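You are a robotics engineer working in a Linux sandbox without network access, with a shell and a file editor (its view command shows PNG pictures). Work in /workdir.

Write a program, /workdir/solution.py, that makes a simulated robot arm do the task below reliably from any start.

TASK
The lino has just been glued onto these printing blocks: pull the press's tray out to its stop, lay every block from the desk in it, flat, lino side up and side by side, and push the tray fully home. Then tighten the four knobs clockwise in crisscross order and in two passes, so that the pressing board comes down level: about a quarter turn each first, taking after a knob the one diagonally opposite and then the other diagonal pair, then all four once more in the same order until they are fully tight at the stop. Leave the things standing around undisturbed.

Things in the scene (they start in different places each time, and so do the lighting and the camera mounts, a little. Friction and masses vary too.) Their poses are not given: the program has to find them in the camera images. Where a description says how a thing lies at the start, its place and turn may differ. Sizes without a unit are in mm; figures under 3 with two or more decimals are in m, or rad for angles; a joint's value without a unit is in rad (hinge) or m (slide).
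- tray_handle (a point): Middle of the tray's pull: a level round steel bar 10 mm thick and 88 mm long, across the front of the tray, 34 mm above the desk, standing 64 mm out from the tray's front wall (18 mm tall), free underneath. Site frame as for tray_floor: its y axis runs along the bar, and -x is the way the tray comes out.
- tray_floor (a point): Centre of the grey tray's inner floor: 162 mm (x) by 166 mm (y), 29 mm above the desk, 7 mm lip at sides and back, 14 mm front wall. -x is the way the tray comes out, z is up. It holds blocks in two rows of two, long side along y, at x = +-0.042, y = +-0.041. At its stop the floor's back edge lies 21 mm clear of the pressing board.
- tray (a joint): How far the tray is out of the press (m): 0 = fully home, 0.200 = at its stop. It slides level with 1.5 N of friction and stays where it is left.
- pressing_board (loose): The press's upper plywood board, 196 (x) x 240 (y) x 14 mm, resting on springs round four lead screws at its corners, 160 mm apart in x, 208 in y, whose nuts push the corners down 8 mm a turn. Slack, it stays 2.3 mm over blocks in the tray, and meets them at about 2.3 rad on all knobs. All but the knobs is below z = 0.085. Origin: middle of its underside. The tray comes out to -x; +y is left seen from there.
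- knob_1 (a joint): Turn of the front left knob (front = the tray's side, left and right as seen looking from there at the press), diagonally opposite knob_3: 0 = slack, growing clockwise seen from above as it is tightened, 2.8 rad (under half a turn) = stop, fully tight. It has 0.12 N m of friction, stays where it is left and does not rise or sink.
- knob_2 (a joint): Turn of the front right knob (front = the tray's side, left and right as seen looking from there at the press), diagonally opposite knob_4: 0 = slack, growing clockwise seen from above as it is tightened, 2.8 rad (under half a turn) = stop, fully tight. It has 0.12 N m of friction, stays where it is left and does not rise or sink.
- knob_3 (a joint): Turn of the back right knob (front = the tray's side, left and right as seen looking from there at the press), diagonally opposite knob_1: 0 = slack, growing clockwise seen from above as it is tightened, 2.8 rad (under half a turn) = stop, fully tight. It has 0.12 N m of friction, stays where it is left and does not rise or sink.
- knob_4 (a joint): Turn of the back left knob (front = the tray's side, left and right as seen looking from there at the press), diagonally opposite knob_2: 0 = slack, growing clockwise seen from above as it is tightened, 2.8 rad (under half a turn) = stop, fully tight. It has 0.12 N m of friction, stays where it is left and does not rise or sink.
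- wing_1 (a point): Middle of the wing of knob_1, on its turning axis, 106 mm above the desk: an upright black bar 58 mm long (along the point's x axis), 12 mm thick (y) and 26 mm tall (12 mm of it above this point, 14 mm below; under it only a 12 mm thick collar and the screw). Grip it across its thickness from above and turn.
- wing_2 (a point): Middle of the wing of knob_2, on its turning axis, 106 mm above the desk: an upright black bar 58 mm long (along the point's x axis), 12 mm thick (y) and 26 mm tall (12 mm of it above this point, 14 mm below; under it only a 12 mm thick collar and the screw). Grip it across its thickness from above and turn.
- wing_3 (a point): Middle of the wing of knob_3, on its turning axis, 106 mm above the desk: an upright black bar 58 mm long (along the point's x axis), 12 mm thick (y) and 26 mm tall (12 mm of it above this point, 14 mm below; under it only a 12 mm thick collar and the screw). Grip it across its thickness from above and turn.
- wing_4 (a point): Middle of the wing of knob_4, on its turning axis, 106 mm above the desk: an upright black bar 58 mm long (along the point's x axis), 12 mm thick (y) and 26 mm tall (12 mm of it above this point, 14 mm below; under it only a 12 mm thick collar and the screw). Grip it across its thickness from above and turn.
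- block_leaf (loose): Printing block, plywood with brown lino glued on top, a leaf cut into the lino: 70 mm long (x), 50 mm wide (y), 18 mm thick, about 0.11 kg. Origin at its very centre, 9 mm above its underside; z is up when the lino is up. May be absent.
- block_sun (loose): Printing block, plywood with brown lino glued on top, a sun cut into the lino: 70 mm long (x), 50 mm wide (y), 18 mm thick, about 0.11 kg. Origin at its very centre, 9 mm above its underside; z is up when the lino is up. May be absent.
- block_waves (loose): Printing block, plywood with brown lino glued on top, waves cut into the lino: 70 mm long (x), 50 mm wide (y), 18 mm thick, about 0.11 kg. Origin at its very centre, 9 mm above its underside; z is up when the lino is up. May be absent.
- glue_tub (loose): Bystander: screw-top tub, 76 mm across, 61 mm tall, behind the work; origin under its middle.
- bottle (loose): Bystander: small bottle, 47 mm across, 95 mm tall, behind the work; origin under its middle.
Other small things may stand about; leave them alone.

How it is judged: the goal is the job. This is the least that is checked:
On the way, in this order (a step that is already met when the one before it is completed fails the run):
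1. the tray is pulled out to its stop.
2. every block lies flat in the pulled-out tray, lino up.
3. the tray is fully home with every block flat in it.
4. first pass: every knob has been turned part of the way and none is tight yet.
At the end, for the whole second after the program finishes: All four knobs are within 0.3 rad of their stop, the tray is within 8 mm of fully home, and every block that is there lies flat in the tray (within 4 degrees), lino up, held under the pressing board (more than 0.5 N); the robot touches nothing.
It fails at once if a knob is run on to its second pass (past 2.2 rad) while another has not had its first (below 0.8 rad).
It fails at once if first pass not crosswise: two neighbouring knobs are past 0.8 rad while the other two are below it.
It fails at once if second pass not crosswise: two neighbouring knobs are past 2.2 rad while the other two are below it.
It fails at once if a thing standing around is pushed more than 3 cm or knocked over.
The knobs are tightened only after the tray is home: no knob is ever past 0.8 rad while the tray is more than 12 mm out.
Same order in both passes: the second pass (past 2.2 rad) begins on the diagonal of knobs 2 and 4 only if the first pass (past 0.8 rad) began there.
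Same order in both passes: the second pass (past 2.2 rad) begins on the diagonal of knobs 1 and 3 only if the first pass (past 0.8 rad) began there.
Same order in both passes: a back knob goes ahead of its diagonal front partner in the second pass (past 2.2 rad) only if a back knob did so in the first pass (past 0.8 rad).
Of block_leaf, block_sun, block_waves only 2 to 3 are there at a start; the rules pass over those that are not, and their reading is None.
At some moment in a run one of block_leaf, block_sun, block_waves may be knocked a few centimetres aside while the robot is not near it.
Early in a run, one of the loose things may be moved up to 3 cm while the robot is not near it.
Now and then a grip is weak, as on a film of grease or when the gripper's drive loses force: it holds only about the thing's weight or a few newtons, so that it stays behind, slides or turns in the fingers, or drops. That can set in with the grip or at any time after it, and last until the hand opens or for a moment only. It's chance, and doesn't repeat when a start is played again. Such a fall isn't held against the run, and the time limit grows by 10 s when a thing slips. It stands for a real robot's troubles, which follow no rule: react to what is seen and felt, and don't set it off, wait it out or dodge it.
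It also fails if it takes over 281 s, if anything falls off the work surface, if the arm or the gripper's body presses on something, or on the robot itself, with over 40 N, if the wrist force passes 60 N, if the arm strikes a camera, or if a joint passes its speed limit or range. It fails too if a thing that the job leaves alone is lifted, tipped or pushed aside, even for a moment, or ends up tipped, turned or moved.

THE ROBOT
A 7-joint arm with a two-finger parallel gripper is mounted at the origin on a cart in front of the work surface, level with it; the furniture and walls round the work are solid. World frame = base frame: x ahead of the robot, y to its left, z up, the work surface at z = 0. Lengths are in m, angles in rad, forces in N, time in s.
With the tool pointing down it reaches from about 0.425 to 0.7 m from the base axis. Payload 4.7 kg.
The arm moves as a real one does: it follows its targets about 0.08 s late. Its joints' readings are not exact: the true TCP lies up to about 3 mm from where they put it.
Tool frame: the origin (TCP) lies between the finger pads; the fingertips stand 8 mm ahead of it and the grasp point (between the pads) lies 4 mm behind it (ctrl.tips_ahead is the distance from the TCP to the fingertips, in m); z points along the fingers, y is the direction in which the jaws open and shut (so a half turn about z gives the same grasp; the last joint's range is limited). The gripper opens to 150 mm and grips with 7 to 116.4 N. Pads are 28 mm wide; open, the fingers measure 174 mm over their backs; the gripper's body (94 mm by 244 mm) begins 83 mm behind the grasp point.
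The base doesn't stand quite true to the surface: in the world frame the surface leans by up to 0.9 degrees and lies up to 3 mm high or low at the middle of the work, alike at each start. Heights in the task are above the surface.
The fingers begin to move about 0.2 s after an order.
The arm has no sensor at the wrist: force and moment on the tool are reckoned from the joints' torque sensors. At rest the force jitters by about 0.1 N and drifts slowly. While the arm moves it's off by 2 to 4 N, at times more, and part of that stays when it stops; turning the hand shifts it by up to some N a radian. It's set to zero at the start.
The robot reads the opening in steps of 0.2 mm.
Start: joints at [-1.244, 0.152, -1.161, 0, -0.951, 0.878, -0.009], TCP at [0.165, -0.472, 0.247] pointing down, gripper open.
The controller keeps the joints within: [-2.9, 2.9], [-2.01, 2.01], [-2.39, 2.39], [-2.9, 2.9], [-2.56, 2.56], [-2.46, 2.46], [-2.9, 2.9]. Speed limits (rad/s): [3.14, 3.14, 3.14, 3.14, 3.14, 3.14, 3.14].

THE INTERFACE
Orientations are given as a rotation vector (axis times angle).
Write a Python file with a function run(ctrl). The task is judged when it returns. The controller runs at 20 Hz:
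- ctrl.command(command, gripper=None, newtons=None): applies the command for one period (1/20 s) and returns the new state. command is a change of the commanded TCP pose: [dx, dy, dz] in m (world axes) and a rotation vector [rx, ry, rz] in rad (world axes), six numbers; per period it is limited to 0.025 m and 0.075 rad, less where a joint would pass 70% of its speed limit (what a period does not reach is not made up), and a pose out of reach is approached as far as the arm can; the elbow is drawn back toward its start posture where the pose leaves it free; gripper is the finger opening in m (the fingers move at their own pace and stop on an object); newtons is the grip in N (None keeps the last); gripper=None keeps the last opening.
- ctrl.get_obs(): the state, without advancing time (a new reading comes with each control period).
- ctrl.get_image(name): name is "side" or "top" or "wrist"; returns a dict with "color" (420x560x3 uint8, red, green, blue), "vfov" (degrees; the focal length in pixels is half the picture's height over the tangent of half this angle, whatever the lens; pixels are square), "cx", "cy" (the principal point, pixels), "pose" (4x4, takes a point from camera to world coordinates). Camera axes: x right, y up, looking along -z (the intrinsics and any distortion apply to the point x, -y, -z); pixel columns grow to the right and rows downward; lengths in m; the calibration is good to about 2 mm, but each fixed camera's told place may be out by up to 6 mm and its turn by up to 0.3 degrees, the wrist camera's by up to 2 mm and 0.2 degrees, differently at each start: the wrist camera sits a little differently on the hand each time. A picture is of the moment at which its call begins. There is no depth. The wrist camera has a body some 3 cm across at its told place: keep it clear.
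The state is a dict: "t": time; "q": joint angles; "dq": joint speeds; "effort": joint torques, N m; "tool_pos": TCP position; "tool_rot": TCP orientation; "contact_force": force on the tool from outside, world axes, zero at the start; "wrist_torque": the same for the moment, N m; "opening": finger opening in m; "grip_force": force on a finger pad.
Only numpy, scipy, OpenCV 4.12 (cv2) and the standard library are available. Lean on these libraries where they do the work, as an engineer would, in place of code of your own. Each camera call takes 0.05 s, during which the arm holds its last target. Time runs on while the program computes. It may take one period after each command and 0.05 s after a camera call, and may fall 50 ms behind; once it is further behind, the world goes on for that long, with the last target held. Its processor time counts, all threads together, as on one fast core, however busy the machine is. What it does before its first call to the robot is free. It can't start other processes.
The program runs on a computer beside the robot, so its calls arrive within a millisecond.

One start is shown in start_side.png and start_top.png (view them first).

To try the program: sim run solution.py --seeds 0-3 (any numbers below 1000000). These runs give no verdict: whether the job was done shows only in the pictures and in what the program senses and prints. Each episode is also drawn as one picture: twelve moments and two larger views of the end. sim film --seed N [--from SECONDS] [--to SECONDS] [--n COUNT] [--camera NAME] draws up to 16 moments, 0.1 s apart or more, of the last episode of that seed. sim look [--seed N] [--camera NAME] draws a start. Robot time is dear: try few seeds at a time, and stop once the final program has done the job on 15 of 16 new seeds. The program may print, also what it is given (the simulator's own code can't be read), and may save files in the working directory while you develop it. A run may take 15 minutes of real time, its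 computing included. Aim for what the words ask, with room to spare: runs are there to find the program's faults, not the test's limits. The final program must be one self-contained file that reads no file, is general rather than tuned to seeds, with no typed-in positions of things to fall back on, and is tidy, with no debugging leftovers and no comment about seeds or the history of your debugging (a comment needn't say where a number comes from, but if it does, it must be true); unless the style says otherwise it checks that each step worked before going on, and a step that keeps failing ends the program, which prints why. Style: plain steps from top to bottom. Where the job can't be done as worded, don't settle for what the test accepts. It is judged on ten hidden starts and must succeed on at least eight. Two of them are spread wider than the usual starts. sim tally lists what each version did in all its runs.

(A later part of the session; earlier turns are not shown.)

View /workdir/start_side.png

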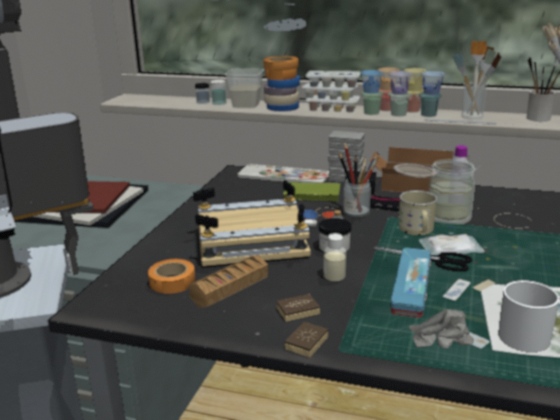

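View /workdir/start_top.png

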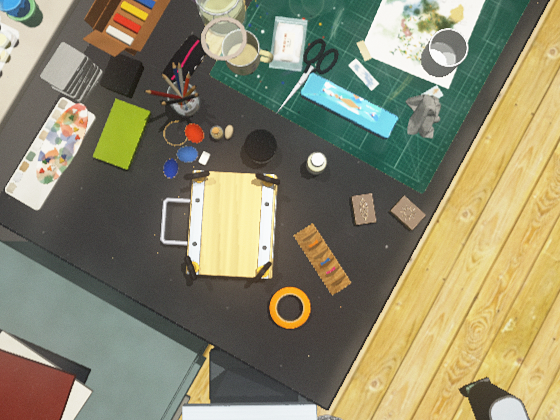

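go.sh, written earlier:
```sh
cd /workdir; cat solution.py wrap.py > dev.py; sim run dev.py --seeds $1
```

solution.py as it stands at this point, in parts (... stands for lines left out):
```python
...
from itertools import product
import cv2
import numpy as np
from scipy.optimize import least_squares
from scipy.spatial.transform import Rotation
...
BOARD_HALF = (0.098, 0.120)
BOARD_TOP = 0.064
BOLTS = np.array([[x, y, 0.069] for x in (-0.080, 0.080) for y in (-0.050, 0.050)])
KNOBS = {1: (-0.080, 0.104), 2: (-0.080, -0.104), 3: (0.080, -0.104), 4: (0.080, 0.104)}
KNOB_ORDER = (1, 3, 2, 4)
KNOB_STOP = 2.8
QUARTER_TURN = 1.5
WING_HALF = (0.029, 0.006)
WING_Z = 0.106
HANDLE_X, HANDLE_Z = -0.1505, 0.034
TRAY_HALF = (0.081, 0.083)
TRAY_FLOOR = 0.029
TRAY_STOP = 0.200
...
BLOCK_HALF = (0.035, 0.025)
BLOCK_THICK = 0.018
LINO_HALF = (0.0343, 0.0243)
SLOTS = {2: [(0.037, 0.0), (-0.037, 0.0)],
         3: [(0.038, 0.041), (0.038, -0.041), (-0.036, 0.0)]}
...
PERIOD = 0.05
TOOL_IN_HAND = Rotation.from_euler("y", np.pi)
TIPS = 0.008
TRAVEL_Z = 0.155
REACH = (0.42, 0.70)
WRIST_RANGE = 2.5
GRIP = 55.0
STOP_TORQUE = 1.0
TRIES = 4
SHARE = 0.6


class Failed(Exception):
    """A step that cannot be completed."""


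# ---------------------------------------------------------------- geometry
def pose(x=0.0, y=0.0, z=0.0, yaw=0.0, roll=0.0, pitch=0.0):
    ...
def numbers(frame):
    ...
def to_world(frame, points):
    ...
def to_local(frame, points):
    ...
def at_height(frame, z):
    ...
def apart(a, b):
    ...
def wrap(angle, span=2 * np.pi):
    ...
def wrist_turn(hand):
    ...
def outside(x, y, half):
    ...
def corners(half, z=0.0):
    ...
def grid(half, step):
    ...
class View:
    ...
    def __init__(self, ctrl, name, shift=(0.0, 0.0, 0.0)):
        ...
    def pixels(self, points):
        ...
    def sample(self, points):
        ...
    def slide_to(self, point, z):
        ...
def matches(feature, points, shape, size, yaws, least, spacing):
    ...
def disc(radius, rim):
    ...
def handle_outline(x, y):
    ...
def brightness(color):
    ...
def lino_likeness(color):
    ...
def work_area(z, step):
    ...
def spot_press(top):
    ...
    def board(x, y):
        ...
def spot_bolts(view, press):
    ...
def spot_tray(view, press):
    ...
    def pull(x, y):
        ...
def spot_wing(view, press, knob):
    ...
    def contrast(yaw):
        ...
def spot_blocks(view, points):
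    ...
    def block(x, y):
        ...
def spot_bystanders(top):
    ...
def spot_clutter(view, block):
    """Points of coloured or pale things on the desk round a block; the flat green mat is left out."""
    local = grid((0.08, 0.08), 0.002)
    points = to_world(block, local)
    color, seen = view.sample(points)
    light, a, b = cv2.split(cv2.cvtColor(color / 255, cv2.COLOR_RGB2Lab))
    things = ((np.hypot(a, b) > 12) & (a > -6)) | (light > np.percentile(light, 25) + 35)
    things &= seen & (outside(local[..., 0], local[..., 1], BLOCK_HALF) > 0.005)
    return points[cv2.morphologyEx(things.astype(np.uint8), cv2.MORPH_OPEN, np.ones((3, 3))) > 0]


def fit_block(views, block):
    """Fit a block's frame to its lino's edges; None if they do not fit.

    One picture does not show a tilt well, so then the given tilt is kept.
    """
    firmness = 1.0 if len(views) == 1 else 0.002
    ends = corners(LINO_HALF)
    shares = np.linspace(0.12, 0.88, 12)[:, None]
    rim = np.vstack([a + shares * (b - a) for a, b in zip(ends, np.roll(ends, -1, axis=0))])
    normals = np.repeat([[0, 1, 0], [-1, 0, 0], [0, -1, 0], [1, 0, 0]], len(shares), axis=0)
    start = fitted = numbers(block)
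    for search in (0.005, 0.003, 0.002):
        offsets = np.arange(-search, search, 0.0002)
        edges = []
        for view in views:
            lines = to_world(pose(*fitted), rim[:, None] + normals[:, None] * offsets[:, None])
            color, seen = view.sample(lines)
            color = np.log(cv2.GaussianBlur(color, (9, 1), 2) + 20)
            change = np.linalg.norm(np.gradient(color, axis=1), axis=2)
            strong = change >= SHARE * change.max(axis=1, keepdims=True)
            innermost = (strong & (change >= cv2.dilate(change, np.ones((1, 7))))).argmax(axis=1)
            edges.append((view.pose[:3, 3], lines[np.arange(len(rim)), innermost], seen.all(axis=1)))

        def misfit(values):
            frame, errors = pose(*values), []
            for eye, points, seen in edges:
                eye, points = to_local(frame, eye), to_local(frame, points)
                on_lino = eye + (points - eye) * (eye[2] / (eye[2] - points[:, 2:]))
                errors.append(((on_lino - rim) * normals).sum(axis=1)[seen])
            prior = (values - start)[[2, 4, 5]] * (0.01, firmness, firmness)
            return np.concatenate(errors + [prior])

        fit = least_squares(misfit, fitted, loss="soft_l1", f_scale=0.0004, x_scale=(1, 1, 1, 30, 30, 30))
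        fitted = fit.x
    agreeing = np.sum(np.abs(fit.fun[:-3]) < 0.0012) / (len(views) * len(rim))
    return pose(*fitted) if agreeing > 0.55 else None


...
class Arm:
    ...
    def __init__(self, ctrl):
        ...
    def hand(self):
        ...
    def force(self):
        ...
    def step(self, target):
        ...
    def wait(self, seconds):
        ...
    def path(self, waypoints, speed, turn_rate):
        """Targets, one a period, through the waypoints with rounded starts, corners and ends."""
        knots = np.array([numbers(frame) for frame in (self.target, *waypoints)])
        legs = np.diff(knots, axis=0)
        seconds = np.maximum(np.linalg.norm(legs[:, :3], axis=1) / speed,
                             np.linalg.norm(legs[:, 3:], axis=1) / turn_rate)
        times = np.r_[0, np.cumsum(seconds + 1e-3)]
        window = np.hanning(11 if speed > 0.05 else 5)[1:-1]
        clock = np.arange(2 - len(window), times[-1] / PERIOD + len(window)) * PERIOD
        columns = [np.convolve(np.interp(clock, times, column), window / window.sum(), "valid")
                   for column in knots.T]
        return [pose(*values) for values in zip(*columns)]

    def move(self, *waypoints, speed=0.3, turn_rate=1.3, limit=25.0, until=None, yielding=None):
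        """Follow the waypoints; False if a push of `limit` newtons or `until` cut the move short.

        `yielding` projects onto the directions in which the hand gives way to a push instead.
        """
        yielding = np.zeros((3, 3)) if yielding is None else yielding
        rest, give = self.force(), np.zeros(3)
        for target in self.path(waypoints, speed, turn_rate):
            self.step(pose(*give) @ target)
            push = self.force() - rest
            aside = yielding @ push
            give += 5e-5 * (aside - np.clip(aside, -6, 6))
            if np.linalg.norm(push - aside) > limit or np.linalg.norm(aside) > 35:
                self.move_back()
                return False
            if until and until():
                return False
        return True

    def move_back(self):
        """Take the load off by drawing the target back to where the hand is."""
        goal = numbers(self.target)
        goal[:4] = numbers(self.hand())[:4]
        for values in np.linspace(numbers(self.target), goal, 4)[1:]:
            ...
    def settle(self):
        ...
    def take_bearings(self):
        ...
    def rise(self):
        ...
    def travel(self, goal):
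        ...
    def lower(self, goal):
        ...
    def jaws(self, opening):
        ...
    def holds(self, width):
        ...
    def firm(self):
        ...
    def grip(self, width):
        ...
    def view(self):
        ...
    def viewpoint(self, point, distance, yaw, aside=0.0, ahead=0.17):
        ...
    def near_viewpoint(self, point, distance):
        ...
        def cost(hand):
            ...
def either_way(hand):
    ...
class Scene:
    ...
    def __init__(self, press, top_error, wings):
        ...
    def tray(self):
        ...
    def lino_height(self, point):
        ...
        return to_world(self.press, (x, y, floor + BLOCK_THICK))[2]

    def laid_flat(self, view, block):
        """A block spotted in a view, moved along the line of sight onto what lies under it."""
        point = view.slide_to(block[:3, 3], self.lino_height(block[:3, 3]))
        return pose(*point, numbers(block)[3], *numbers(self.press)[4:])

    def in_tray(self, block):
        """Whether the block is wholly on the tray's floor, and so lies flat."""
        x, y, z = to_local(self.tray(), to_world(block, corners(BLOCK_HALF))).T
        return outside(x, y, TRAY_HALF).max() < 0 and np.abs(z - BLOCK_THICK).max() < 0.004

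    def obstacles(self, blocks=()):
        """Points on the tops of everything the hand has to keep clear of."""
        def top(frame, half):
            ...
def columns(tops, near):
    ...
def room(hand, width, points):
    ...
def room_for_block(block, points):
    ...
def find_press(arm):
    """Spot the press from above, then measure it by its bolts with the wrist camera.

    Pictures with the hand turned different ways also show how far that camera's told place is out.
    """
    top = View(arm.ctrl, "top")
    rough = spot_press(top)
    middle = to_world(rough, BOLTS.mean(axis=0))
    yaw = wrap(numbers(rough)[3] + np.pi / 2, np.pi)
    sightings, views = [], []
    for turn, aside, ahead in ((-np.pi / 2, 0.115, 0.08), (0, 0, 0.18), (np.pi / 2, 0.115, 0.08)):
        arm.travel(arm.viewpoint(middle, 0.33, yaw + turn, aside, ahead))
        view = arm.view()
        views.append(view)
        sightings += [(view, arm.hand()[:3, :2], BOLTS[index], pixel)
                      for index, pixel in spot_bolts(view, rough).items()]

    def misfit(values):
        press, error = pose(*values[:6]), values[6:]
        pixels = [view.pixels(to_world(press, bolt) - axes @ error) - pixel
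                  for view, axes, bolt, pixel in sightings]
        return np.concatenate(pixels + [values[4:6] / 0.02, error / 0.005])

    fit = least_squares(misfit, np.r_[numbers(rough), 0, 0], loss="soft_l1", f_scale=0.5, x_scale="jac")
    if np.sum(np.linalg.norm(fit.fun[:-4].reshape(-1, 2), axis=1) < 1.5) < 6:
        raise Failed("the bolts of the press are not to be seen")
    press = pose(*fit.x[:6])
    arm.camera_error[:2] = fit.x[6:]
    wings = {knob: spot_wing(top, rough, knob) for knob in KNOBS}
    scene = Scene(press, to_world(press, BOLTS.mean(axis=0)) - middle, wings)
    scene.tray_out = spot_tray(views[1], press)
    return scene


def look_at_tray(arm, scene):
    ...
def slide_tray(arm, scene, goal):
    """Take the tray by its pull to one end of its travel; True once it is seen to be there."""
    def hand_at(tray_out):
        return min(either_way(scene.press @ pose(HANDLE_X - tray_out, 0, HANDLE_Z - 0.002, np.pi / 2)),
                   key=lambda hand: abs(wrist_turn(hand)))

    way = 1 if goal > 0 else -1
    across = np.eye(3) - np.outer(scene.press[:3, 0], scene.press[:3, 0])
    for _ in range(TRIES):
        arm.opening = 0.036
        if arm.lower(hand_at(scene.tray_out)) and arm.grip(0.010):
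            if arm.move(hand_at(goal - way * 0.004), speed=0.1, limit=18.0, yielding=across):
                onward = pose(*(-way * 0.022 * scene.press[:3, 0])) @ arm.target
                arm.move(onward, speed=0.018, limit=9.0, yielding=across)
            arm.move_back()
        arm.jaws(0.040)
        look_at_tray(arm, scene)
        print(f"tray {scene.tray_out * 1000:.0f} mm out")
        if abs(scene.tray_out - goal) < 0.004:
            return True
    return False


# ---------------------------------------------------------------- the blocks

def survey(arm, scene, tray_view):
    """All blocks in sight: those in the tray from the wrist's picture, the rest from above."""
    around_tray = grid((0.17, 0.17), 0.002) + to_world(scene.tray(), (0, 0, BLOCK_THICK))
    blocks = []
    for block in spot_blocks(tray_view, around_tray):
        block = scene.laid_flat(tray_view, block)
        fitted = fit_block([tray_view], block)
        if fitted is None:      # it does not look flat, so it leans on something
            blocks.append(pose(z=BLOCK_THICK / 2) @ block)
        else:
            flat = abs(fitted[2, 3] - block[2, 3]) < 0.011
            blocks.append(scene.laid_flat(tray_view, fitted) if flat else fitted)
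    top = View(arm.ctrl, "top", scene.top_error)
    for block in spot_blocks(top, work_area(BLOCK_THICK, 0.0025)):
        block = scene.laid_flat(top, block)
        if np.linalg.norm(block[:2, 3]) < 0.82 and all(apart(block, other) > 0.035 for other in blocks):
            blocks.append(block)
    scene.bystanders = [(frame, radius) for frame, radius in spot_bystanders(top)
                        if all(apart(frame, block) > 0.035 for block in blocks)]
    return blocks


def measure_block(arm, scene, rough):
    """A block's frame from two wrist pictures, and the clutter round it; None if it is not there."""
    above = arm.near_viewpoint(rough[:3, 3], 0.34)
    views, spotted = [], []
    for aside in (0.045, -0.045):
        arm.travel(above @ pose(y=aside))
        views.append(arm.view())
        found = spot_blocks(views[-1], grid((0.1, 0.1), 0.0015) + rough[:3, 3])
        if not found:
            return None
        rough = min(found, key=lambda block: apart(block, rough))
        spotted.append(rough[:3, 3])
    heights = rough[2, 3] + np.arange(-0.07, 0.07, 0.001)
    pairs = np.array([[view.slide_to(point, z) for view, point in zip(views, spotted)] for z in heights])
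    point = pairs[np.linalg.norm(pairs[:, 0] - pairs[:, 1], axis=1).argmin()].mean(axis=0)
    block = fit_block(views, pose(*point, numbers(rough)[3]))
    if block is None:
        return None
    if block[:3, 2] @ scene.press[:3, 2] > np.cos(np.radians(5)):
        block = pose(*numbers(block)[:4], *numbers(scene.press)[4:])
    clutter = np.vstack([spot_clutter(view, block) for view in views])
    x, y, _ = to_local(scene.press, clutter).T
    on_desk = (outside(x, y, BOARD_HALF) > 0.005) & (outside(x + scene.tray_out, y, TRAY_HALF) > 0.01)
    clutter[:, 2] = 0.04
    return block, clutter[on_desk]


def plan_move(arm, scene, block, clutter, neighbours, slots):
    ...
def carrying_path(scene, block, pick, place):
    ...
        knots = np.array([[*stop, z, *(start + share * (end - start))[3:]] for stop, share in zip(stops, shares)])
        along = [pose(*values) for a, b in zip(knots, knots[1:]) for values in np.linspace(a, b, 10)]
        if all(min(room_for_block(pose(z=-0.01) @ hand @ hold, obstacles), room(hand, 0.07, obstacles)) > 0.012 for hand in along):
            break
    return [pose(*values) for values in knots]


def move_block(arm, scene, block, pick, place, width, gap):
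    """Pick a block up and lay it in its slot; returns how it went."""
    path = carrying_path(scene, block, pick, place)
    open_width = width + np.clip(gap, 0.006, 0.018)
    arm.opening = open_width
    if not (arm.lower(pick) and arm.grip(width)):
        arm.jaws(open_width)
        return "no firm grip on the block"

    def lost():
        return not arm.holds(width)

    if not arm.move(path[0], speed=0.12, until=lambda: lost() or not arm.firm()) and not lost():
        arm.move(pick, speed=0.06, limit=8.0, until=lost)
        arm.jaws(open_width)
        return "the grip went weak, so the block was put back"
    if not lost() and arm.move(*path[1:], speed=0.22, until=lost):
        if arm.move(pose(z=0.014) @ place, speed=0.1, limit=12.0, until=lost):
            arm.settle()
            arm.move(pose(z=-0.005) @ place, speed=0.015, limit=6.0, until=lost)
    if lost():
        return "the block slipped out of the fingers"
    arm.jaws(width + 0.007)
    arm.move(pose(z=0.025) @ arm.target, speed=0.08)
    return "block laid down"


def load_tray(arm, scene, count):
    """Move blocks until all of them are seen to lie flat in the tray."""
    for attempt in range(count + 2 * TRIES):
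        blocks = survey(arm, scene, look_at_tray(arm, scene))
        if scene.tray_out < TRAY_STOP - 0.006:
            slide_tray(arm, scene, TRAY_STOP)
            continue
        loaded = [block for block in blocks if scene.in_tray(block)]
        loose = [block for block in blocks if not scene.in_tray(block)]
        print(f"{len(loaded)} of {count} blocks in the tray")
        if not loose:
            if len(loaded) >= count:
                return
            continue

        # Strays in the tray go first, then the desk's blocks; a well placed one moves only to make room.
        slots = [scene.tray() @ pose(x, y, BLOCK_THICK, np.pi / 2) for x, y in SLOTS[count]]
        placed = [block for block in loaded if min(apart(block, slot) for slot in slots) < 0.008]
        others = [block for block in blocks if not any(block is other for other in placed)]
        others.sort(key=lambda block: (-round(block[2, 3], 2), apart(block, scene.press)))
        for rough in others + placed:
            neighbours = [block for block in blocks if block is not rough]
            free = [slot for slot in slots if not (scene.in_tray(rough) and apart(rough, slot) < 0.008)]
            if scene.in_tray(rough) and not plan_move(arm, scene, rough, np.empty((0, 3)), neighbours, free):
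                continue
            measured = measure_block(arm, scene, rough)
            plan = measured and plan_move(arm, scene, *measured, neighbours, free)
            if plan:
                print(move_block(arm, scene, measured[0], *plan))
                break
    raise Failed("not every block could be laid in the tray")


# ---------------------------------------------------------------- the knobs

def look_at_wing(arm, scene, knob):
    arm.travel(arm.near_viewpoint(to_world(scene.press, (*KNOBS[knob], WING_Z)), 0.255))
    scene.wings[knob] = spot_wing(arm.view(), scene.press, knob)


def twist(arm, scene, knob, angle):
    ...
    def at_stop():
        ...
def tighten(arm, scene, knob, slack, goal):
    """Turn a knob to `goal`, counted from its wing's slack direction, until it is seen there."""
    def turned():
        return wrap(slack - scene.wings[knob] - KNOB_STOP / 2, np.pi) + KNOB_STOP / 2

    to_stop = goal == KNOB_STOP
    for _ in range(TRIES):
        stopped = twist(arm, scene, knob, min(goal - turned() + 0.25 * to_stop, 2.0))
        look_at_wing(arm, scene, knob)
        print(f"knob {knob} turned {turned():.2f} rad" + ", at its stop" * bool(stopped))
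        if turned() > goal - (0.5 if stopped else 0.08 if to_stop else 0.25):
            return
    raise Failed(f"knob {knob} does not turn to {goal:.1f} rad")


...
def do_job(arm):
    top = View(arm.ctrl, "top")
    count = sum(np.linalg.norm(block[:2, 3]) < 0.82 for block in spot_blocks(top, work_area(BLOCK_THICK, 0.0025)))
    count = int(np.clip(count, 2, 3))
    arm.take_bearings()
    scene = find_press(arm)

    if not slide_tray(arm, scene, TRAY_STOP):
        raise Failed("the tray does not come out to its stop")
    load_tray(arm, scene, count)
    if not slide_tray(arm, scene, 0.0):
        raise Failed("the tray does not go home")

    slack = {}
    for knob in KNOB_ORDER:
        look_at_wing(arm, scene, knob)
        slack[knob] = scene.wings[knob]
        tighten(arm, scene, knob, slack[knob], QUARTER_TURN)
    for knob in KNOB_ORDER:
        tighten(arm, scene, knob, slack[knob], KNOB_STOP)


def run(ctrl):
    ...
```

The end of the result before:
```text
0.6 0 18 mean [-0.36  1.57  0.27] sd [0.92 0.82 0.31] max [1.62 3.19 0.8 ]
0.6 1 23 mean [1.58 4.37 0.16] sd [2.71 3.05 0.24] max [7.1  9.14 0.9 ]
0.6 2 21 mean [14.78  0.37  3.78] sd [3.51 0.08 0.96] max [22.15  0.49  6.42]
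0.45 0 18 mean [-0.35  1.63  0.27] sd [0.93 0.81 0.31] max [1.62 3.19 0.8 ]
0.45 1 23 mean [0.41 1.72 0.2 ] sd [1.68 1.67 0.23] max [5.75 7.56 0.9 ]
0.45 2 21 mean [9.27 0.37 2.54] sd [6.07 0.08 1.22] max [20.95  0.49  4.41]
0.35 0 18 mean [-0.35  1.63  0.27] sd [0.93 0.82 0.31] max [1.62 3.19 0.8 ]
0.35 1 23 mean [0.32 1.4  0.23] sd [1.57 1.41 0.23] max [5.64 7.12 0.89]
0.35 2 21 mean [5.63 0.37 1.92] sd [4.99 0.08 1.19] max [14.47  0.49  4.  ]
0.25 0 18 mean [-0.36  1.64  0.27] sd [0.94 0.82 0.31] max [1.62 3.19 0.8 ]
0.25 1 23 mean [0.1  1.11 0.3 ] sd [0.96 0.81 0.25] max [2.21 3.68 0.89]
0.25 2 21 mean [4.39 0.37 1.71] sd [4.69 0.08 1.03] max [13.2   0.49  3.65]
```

```bash
cd /workdir; cat > ed.py <<'E'
s=open('solution.py').read()
def rep(a,b):
    global s
    assert s.count(a)>=1,a
    s=s.replace(a,b)
def between(a,b,new):
    global s
    i=s.index(a);j=s.index(b,i);s=s[:i]+new+s[j:]
def save(): open('solution.py','w').write(s)
E
python3 - <<'E'
exec(open('ed.py').read())
rep("\nSHARE = 0.6","");rep("SHARE *","0.25 *")
rep("One picture does not show a tilt well, so then the given tilt is kept.","One picture does not show height and tilt well, so then the given ones are kept.")
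rep("firmness = 1.0 if len(views) == 1 else 0.002","firmness = np.array([20, 2, 2] if len(views) == 1 else [0.01, 0.002, 0.002])")
rep("prior = (values - start)[[2, 4, 5]] * (0.01, firmness, firmness)","prior = firmness * (values - start)[[2, 4, 5]]")
rep("np.cos(np.radians(5))","np.cos(np.radians(6))")
rep('''points of coloured''' if False else '''"""Points of coloured or pale things on the desk round a block; the flat green mat is left out."""''',
 '''"""Points of coloured or pale things round a block, but not of the green mat or the yellow floor."""''')
rep("things = ((np.hypot(a, b) > 12) & (a > -6)) | (light > np.percentile(light, 25) + 35)",
    "green_or_yellow = (b > -6) & (a < 0.22 * b)\n    things = np.where(np.hypot(a, b) > 13, ~green_or_yellow, light > np.percentile(light, 25) + 35)")
between("        if fitted is None:      # it does","    top = View(arm.ctrl, \"top\", scene","""        # One whose outline does not fit leans on something.
        blocks.append(pose(z=BLOCK_THICK / 2) @ block if fitted is None else fitted)
""")
rep('''    def in_tray(self, block):
''','''    def in_tray(self, block, slack=0.0):
''')
rep("TRAY_HALF).max() < 0 and np.abs(z - BLOCK_THICK).max() < 0.004","TRAY_HALF).max() < slack and np.abs(z - BLOCK_THICK).max() < 0.006")
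rep("    scene.tray_out = spot_tray(views[1], press)\n    return scene","""    scene.tray_out = spot_tray(views[1], press)
    if scene.tray_out is None:
        look_at_tray(arm, scene)
    return scene""")
between("def move_block(","# ---------------------------------------------------------------- the knobs",'''def pick_up(arm, pick, lifted, width, open_width):
    """Grip a block and lift it, gripping anew if the grip goes weak; True if it is held."""
    arm.opening = open_width
    if not arm.lower(pick):
        return False
    for _ in range(TRIES):
        if arm.grip(width):
            arm.wait(0.15)
            if arm.firm() and arm.move(lifted, speed=0.12, until=lambda: not (arm.holds(width) and arm.firm())):
                return True
        if not arm.holds(width):
            break
        print("weak grip on the block")
        if arm.target[2, 3] > pick[2, 3] + 0.002:
            put_down(arm, pick, width, open_width)
            break
        arm.jaws(open_width)
    return False


def put_down(arm, place, width, open_width, insist=True):
    """Lower the held block until it touches, and let go; True if that was done.

    Unless it is to `insist`, a block that meets something above its place is kept hold of.
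    """
    def lost():
        return not arm.holds(width)

    above = pose(z=0.024) @ place
    if arm.target[2, 3] > above[2, 3]:
        arm.move(above, speed=0.1, until=lost)
    arm.settle()
    if not lost():
        arm.move(pose(z=-0.005) @ place, speed=0.022, limit=7.0, until=lost)
    if lost() or (arm.hand()[2, 3] > place[2, 3] + 0.008 and not insist):
        return False
    arm.jaws(open_width)
    arm.move(pose(z=0.02) @ arm.target, speed=0.05)
    return True


def move_block(arm, scene, block, pick, place, width, gap):
    """Pick a block up and lay it in its slot; returns how it went."""
    def carry(waypoints):
        return arm.move(*waypoints, speed=0.22, limit=30.0, until=lambda: not arm.holds(width))

    path = carrying_path(scene, block, pick, place)
    open_width = width + np.clip(gap, 0.006, 0.018)
    if not pick_up(arm, pick, path[0], width, open_width):
        arm.jaws(open_width)
        return "the block stayed behind"
    if carry(path[1:]) and put_down(arm, place, width, width + 0.007, insist=False):
        return "block laid down"
    if arm.holds(width) and carry([at_height(arm.target, path[0][2, 3])]) and carry(path[::-1]):
        if put_down(arm, pick, width, open_width):
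            return "something was in the way, so the block was taken back"
    if arm.holds(width):
        raise Failed("the block ran into something on its way")
    return "the block slipped out of the fingers"


def load_tray(arm, scene, count):
    """Move blocks until all of them are seen to lie flat in the tray."""
    for _ in range(count + 2 * TRIES):
        view = look_at_tray(arm, scene)
        if scene.tray_out < TRAY_STOP - 0.005:
            slide_tray(arm, scene, TRAY_STOP)
            continue
        blocks = survey(arm, scene, view)
        loaded = [block for block in blocks if scene.in_tray(block)]
        print(f"{len(loaded)} of {count} blocks in the tray")
        if len(loaded) == len(blocks) >= count:
            return

        # Strays in the tray go first, then the desk's blocks; a well placed one moves only to make room.
        slots = [scene.tray() @ pose(x, y, BLOCK_THICK, np.pi / 2) for x, y in SLOTS[count]]

        def in_slot(block, slot):
            return scene.in_tray(block) and apart(block, slot) < 0.006

        for rough in sorted(blocks, key=lambda block: (any(in_slot(block, slot) for slot in slots),
                                                       block[2, 3] < TRAY_FLOOR, apart(block, scene.press))):
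            neighbours = [block for block in blocks if block is not rough]
            free = [slot for slot in slots if not in_slot(rough, slot)]
            if scene.in_tray(rough) and not plan_move(arm, scene, rough, np.empty((0, 3)), neighbours, free):
                continue
            measured = measure_block(arm, scene, rough)
            if not measured or (len(loaded) == len(blocks) and scene.in_tray(measured[0])):
                continue        # with one missing, only a block that may be lying on it is worth moving
            plan = plan_move(arm, scene, *measured, neighbours, free)
            if plan:
                print(move_block(arm, scene, measured[0], *plan))
                break
        else:
            if sum(scene.in_tray(block, slack=0.002) for block in blocks) >= count:
                look_at_tray(arm, scene)
                return
    raise Failed("not every block could be found lino up and laid in the tray")


''')
rep("goal - (0.5 if stopped","goal - (0.7 if stopped")
rep('''    if not slide_tray(arm, scene, TRAY_STOP):
        raise Failed("the tray does not come out to its stop")
    load_tray(arm, scene, count)
    if not slide_tray(arm, scene, 0.0):
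        raise Failed("the tray does not go home")
''','''    for _ in range(2):      # a block that has been knocked onto the tray's lip keeps it from going home
        if not slide_tray(arm, scene, TRAY_STOP):
            raise Failed("the tray does not come out to its stop")
        load_tray(arm, scene, count)
        if slide_tray(arm, scene, 0.0):
            break
    else:
        raise Failed("the tray does not go home")
''')
rep('''    for _ in range(TRIES):
        arm.opening = 0.036''','''    for _ in range(TRIES):
        before, arm.opening = scene.tray_out, 0.036''')
rep('''            return True
    return False


# ---------------------------------------------------------------- the blocks''','''            return True
        if jammed:
            break
    return False


# ---------------------------------------------------------------- the blocks''')
rep("before, arm.opening = scene.tray_out, 0.036","arm.opening, jammed = 0.036, False")
rep('''            if arm.move(hand_at(goal - way * 0.004), speed=0.1, limit=18.0, yielding=across):
''','''            jammed = not arm.move(hand_at(goal - way * 0.004), speed=0.1, limit=18.0, yielding=across)
            if not jammed:
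''')
rep("        if jammed:\n","        if jammed and goal == 0:\n")
rep("np.hanning(11 if speed > 0.05 else 5)","np.hanning(12 if speed > 0.05 else 5)")
save()
E
cat > t5.py <<'E'
import pickle,glob,cv2,numpy as np,sys
import solution as S
class C:
    def __init__(s,im): s.im=im
    def get_image(s,n): return s.im
T=[]
for run in sorted(glob.glob('d/run_*')):
  L=pickle.load(open(run,'rb'))
  for t,n,i,r in L['calls']:
    if n=='measure_block' and r and r[0][2,3]<.03:
        v=S.View(C(L['images'][i-1][2]),'wrist');b=r[0]
        k=v.sample(S.to_world(b,S.grid((.08,.08),.0006)))[0].astype(np.uint8)
        for x,y,_ in S.to_local(b,S.spot_clutter(v,b)): k[int(x/.0006+133),int(y/.0006+133)]=(0,255,255)
        T.append(k)
T=T[-18:];T+=[T[0]*0]*(-len(T)%6)
cv2.imwrite('m.png',np.vstack([np.hstack(T[i:i+6]) for i in range(0,len(T),6)])[:,:,::-1])
E
python3 t5.py
```

View /workdir/m.png

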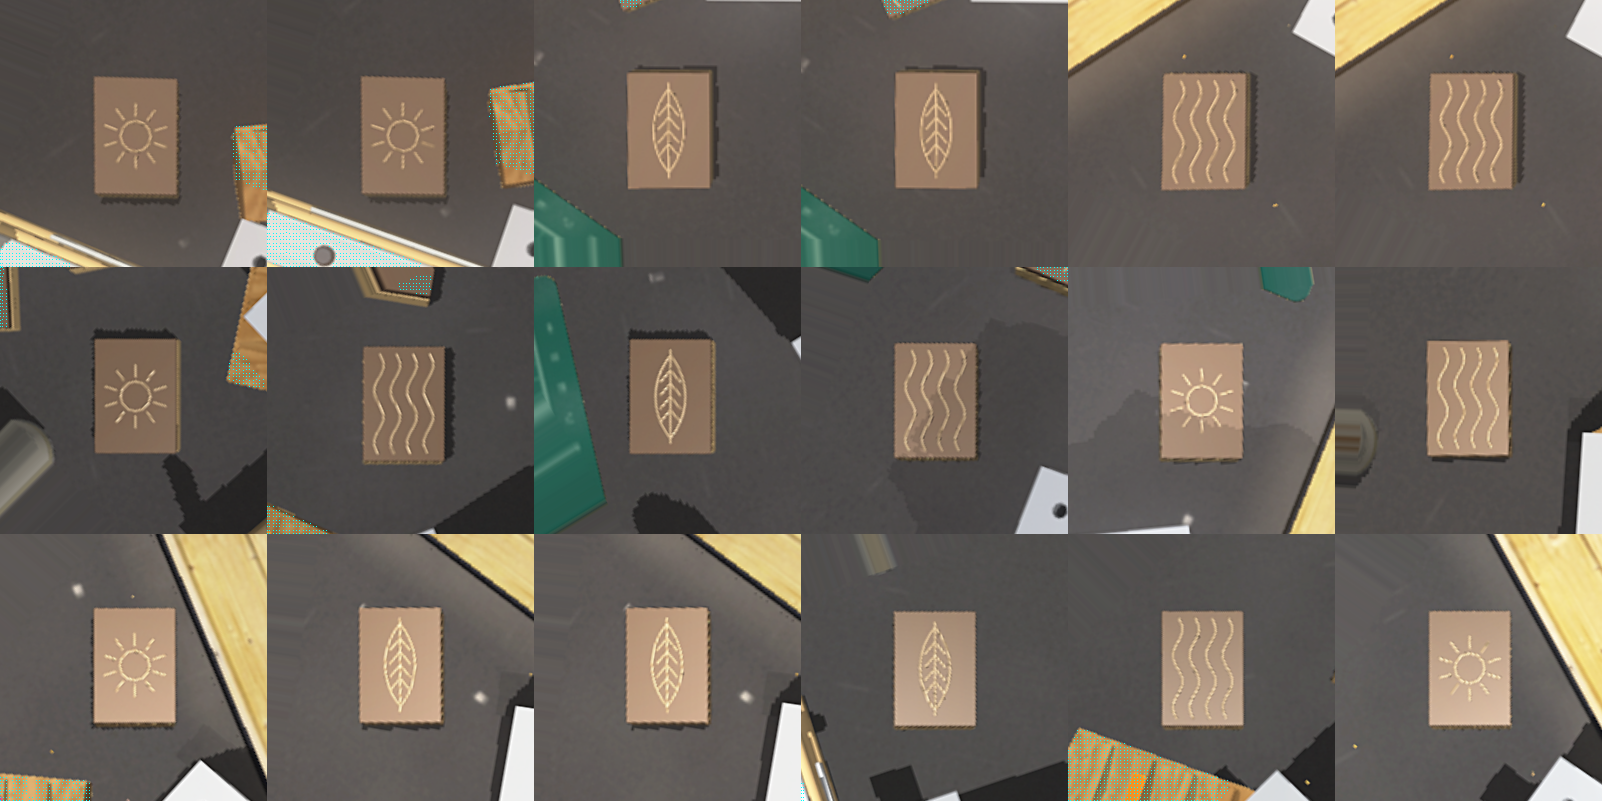

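```bash
cd /workdir; sed -i 's/a < 0.22 \* b/a < 0.16 * b/' solution.py; time sh go.sh 2,6,11,20 2>&1 | cut -c1-210
```

```text
seed 2: ran (183.81 s, 2.66 s of it while the program computed)
  peaks (forces smoothed over 0.04 s; joint_speed as a share of its limit): {'wrist_N': 19.9, 'joint_speed': 0.57}
  printed:
    [   9.4]     find_press (array([ 0.5565,  0.029 , -0.0015, -1.6749, -0.0017,  0.0063]), array([0.0024, 0.0015, 0.    ]), array([-0.007 , -0.0009, -0.0015]), np.float64(0.0050000000000000044), array([0.2618,
    [  21.0] tray 200 mm out
    [  21.7]     survey ([[0.4114, 0.0859, -0.011, 2.4603], [0.503, 0.0275, -0.011, -2.0776], [0.534, 0.1163, -0.011, 2.4603]], 0.2)
    [  21.7] 0 of 3 blocks in the tray
    [  25.3]     measure_block (array([ 0.6209, -0.1873,  0.0178,  0.7726, -0.0017,  0.0063]), 'dz', np.float64(0.0014), 318)
    [  25.3]     plan_move (array([-0.   ,  0.   , -0.001, -1.571, -0.   ,  0.   ]), array([0.038, 0.041]), 0.07, 0.0131)
    [  36.4] block laid down
    [  39.2]     survey ([[0.0396, 0.0385, 0.018, -1.5636], [0.503, 0.0275, -0.011, -2.0776], [0.534, 0.1163, -0.011, 2.4603]], 0.2)
    [  39.2] 1 of 3 blocks in the tray
    [  43.0]     measure_block (array([ 0.5523, -0.2717,  0.0185,  2.5489, -0.0017,  0.0063]), 'dz', np.float64(0.0015), 332)
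    [  43.0]     plan_move (array([ 0.   , -0.   , -0.005,  3.142, -0.   ,  0.   ]), array([ 0.038, -0.041]), 0.05, 0.0379)
    [  54.0] block laid down
    [  56.4]     survey ([[0.0207, -0.0476, 0.018, -1.5335], [0.0395, 0.0382, 0.018, -1.5619], [0.534, 0.1163, -0.011, 2.4603]], 0.2)
    [  56.4] 1 of 3 blocks in the tray
    [  59.2]     measure_block (array([ 0.5281,  0.2124,  0.0442,  3.0628, -0.0017,  0.0063]), 'dz', np.float64(-0.0011), 0)
    [  59.2]     plan_move (array([ 0.   ,  0.   , -0.005,  3.142, -0.   ,  0.   ]), array([ 0.038, -0.041]), 0.05, 0.02)
    [  67.7] block laid down
    [  70.0]     survey ([[0.0393, 0.0381, 0.018, -1.5777], [0.0381, -0.0403, 0.018, -1.5557], [0.534, 0.1163, -0.011, 2.4603]], 0.2)
    [  70.0] 2 of 3 blocks in the tray
    [  74.1]     measure_block (array([ 0.6394, -0.3128,  0.0183,  0.8188, -0.0017,  0.0063]), 'dz', np.float64(0.0017), 0)
    [  74.1]     plan_move (array([-0.   ,  0.   , -0.005, -0.   ,  0.   ,  0.   ]), array([-0.036, -0.   ]), 0.05, 0.0135)
    [  86.2] block laid down
    [  88.8]     survey ([[-0.0351, -0.0012, 0.018, -1.5742], [0.0391, 0.0381, 0.018, -1.5739], [0.0377, -0.0408, 0.018, -1.5664]], 0.2)
    [  88.8] 3 of 3 blocks in the tray
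    [ 100.4] tray 1 mm out
    [ 111.5] knob 1 turned 1.49 rad
    [ 122.4] knob 3 turned 1.49 rad
    [ 133.5] knob 2 turned 1.49 rad
    [ 145.2] knob 4 turned 1.52 rad
    [ 153.1] knob 1 turned 2.59 rad, at its stop
    [ 162.9] knob 3 turned 2.75 rad, at its stop
    [ 173.1] knob 2 turned 2.59 rad, at its stop
    [ 182.4] knob 4 turned 2.67 rad, at its stop
    [ 182.4] done
    d/run_26414_5565.pkl
seed 6: ran (146.85 s, 3.1 s of it while the program computed)
  peaks (forces smoothed over 0.04 s; joint_speed as a share of its limit): {'wrist_N': 24.74, 'joint_speed': 0.58}
  printed:
    [   9.6]     find_press (array([ 0.5662,  0.0309,  0.0002, -1.602 , -0.0022,  0.0073]), array([0.0011, 0.0009, 0.    ]), array([-0.0033,  0.0071,  0.0002]), np.float64(0.01400000000000004), array([0.4712, 2
    [  21.0] tray 200 mm out
    [  21.7]     survey ([[0.5361, -0.0034, -0.011, 1.602], [0.3221, 0.1251, -0.011, 1.9511]], 0.2)
    [  21.7] 0 of 2 blocks in the tray
    [  25.0]     measure_block (array([ 0.6884, -0.0978,  0.0188,  0.3246, -0.0022,  0.0073]), 'dz', np.float64(0.0012), 0)
    [  25.0]     plan_move (array([ 0.   , -0.002, -0.004, -1.571,  0.2  ,  0.   ]), array([0.035, 0.   ]), 0.07, 0.0029)
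    [  30.5] weak grip on the block
    [  34.4] the block stayed behind
    [  37.7]     survey ([[0.5361, -0.0034, -0.011, 1.602], [0.3247, 0.1227, -0.011, 1.9511]], 0.2)
    [  37.7] 0 of 2 blocks in the tray
    [  41.0]     measure_block (array([ 0.6868, -0.0988,  0.0188,  0.3283, -0.0022,  0.0073]), 'dz', np.float64(0.0012), 0)
    [  41.0]     plan_move (array([ 0.   , -0.002, -0.004, -1.571,  0.2  ,  0.   ]), array([0.035, 0.   ]), 0.07, 0.0026)
    [  46.5] weak grip on the block
    [  50.4] the block stayed behind
    [  53.7]     survey ([[0.5361, -0.0034, -0.011, 1.602], [0.3247, 0.1227, -0.011, 1.9511]], 0.2)
    [  53.7] 0 of 2 blocks in the tray
    [  56.9]     measure_block (array([ 0.6852, -0.0999,  0.0185,  0.3298, -0.0022,  0.0073]), 'dz', np.float64(0.0009), 0)
    [  56.9]     plan_move (array([ 0.   , -0.002,  0.   , -1.571,  0.2  ,  0.   ]), array([ 0.039, -0.   ]), 0.07, 0.0027)
    [  62.4] weak grip on the block
    [  66.4] the block stayed behind
    [  69.7]     survey ([[0.5361, -0.0034, -0.011, 1.602], [0.3248, 0.1202, -0.011, 1.9511]], 0.2)
    [  69.7] 0 of 2 blocks in the tray
    [  73.0]     measure_block (array([ 0.6838, -0.1008,  0.0184,  0.3305, -0.0022,  0.0073]), 'dz', np.float64(0.0008), 9)
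    [  73.0]     plan_move (array([-0.   , -0.011,  0.001,  1.571,  0.4  , -0.   ]), array([ 0.026, -0.   ]), 0.07, 0.0047)
    [  86.4] block laid down
    [  89.3]     survey ([[0.0335, -0.0034, 0.018, -1.5625], [0.5361, -0.0034, -0.011, 1.602]], 0.2)
    [  89.3] 1 of 2 blocks in the tray
    [  93.1]     measure_block (array([ 0.5543, -0.3074,  0.0187, -0.0353, -0.0022,  0.0073]), 'dz', np.float64(-0.0003), 0)
    [  93.1]     plan_move (array([ 0.   ,  0.   , -0.005, -0.   ,  0.   ,  0.   ]), array([-0.037,  0.   ]), 0.05, 0.0442)
    [ 104.7] block laid down
    [ 107.3]     survey ([[-0.037, -0.0015, 0.018, -1.5756], [0.0333, -0.0029, 0.018, 1.5917]], 0.2)
    [ 107.3] 2 of 2 blocks in the tray
    [ 118.8] tray 2 mm out
    [ 127.5] knob 1 turned 0.00 rad, at its stop
    [ 133.5] knob 1 turned 0.00 rad, at its stop
    [ 139.4] knob 1 turned 0.03 rad, at its stop
    [ 145.3] knob 1 turned 0.03 rad, at its stop
    [ 145.3] stopped: knob 1 does not turn to 1.5 rad
    d/run_26351_5661.pkl
seed 11: ran (171.27 s, 2.23 s of it while the program computed)
  peaks (forces smoothed over 0.04 s; joint_speed as a share of its limit): {'wrist_N': 20.27, 'joint_speed': 0.6}
  printed:
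    [   9.3]     find_press (array([ 0.5518,  0.037 , -0.0018, -1.6883, -0.0014,  0.004 ]), array([0.0026, 0.0019, 0.    ]), array([ 0.004 ,  0.0031, -0.0018]), np.float64(0.01799999999999996), array([0.288 , 2
    [  20.7] tray 200 mm out
    [  21.4]     survey ([[0.5248, -0.0239, -0.011, 2.6483], [0.3802, 0.1556, -0.011, -1.6278], [0.533, 0.0778, -0.011, -1.9768]], 0.2)
    [  21.4] 0 of 3 blocks in the tray
    [  24.9]     measure_block (array([ 0.6869, -0.1607,  0.0166,  2.9865, -0.0014,  0.004 ]), 'dz', np.float64(0.0007), 30)
    [  24.9]     plan_move (array([ 0.   ,  0.   , -0.001,  1.571, -0.   ,  0.   ]), array([0.038, 0.041]), 0.07, 0.0293)
    [  37.8] block laid down
    [  40.6]     survey ([[0.0385, 0.0379, 0.018, -1.5717], [0.504, 0.024, -0.011, 2.6483], [0.5351, 0.0806, -0.011, -1.9768]], 0.2)
    [  40.6] 1 of 3 blocks in the tray
    [  44.3]     measure_block (array([ 0.5441, -0.2687,  0.0175,  0.9924, -0.0014,  0.004 ]), 'dz', np.float64(0.0008), 1355)
    [  44.3]     plan_move (array([-0.   ,  0.   , -0.005, -1.571, -0.   ,  0.   ]), array([-0.036, -0.   ]), 0.07, 0.0126)
    [  55.8] block laid down
    [  58.6]     survey ([[0.0389, 0.0381, 0.018, -1.5831], [-0.0335, -0.0027, 0.018, -1.5762], [0.5351, 0.0806, -0.011, -1.9768]], 0.2)
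    [  58.6] 2 of 3 blocks in the tray
    [  62.7]     measure_block (array([ 0.5948, -0.3036,  0.0175,  2.6304, -0.0014,  0.004 ]), 'dz', np.float64(0.001), 0)
    [  62.7]     plan_move (array([ 0.   ,  0.   , -0.005,  3.142, -0.   ,  0.   ]), array([ 0.038, -0.041]), 0.05, 0.05)
    [  74.0] block laid down
    [  76.4]     survey ([[-0.0332, -0.0029, 0.018, -1.5707], [0.0386, -0.0407, 0.018, -1.5721], [0.0385, 0.0378, 0.018, -1.5614]], 0.2)
    [  76.4] 3 of 3 blocks in the tray
    [  88.1] tray 1 mm out
    [  99.1] knob 1 turned 1.52 rad
    [ 110.4] knob 3 turned 1.49 rad
    [ 121.4] knob 2 turned 1.52 rad
    [ 133.0] knob 4 turned 1.49 rad
    [ 140.9] knob 1 turned 2.59 rad, at its stop
    [ 150.3] knob 3 turned 2.57 rad, at its stop
    [ 160.6] knob 2 turned 2.64 rad, at its stop
    [ 169.8] knob 4 turned 2.62 rad, at its stop
    [ 169.8] done
    d/run_26402_5517.pkl
seed 20: ran (116.07 s, 2.52 s of it while the program computed)
  peaks (forces smoothed over 0.04 s; joint_speed as a share of its limit): {'wrist_N': 21.55, 'joint_speed': 0.59}
  printed:
    [   9.6]     find_press (array([ 0.5575,  0.0358, -0.0005, -1.5627, -0.0052,  0.0012]), array([0.0012, 0.0003, 0.    ]), array([-0.0004,  0.0121, -0.0005]), np.float64(0.013999999999999985), array([0.3665, 
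    [  21.0] tray 199 mm out
    [  21.7]     survey ([[0.493, 0.09, -0.011, 2.5226], [0.4969, -0.04, -0.011, 2.6972], [0.6122, 0.0265, -0.011, -2.277]], 0.199)
    [  21.7] 0 of 3 blocks in the tray
    [  25.6]     measure_block (array([ 0.5209, -0.2658,  0.0189,  1.1382, -0.0052,  0.0012]), 'dz', np.float64(-0.0002), 795)
    [  25.6]     plan_move (array([-0.   ,  0.   , -0.005, -0.   ,  0.   ,  0.   ]), array([0.038, 0.041]), 0.05, 0.0199)
    [  37.2] block laid down
    [  39.7]     survey ([[0.0383, 0.0394, 0.018, 1.5768], [0.493, 0.09, -0.011, 2.5226], [0.6122, 0.0265, -0.011, -2.277]], 0.199)
    [  39.7] 1 of 3 blocks in the tray
    [  43.7]     measure_block (array([ 0.6503, -0.2613,  0.0185,  0.9351, -0.0052,  0.0012]), 'dz', np.float64(-0.0005), 0)
    [  43.7]     plan_move (array([ 0.   ,  0.   , -0.005, -0.   ,  0.   ,  0.   ]), array([ 0.038, -0.041]), 0.05, 0.05)
    [  55.1] block laid down
    [  57.4]     survey ([[0.0384, -0.0426, 0.018, 1.5651], [0.0381, 0.0396, 0.018, 1.578], [0.6122, 0.0265, -0.011, -2.277]], 0.199)
    [  57.4] 2 of 3 blocks in the tray
    [  61.7]     measure_block (array([ 0.5881, -0.3799,  0.0191,  2.4237, -0.0052,  0.0012]), 'dz', np.float64(-0.0005), 0)
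    [  61.7]     plan_move (array([-0.   ,  0.   , -0.005,  3.142, -0.   ,  0.   ]), array([-0.036,  0.   ]), 0.05, 0.05)
    [  73.8] block laid down
    [  76.2]     survey ([[-0.0357, -0.0014, 0.018, 1.5837], [0.0384, -0.0431, 0.018, 1.577], [0.0381, 0.0396, 0.018, 1.5774]], 0.199)
    [  76.2] 3 of 3 blocks in the tray
    [  87.7] tray 0 mm out
    [  96.4] knob 1 turned 0.00 rad, at its stop
    [ 102.4] knob 1 turned 0.00 rad, at its stop
    [ 108.5] knob 1 turned 0.00 rad, at its stop
    [ 114.6] knob 1 turned 0.00 rad, at its stop
    [ 114.6] stopped: knob 1 does not turn to 1.5 rad
    d/run_26270_5575.pkl
seed 2 drawn, picture: /workdir/pics/film_12_2.png
seed 6 drawn, picture: /workdir/pics/film_12_6.png
seed 11 drawn, picture: /workdir/pics/film_12_11.png
seed 20 drawn, picture: /workdir/pics/film_12_20.png
4 run

real	6m37.136s
user	0m0.051s
sys	0m0.008s
```

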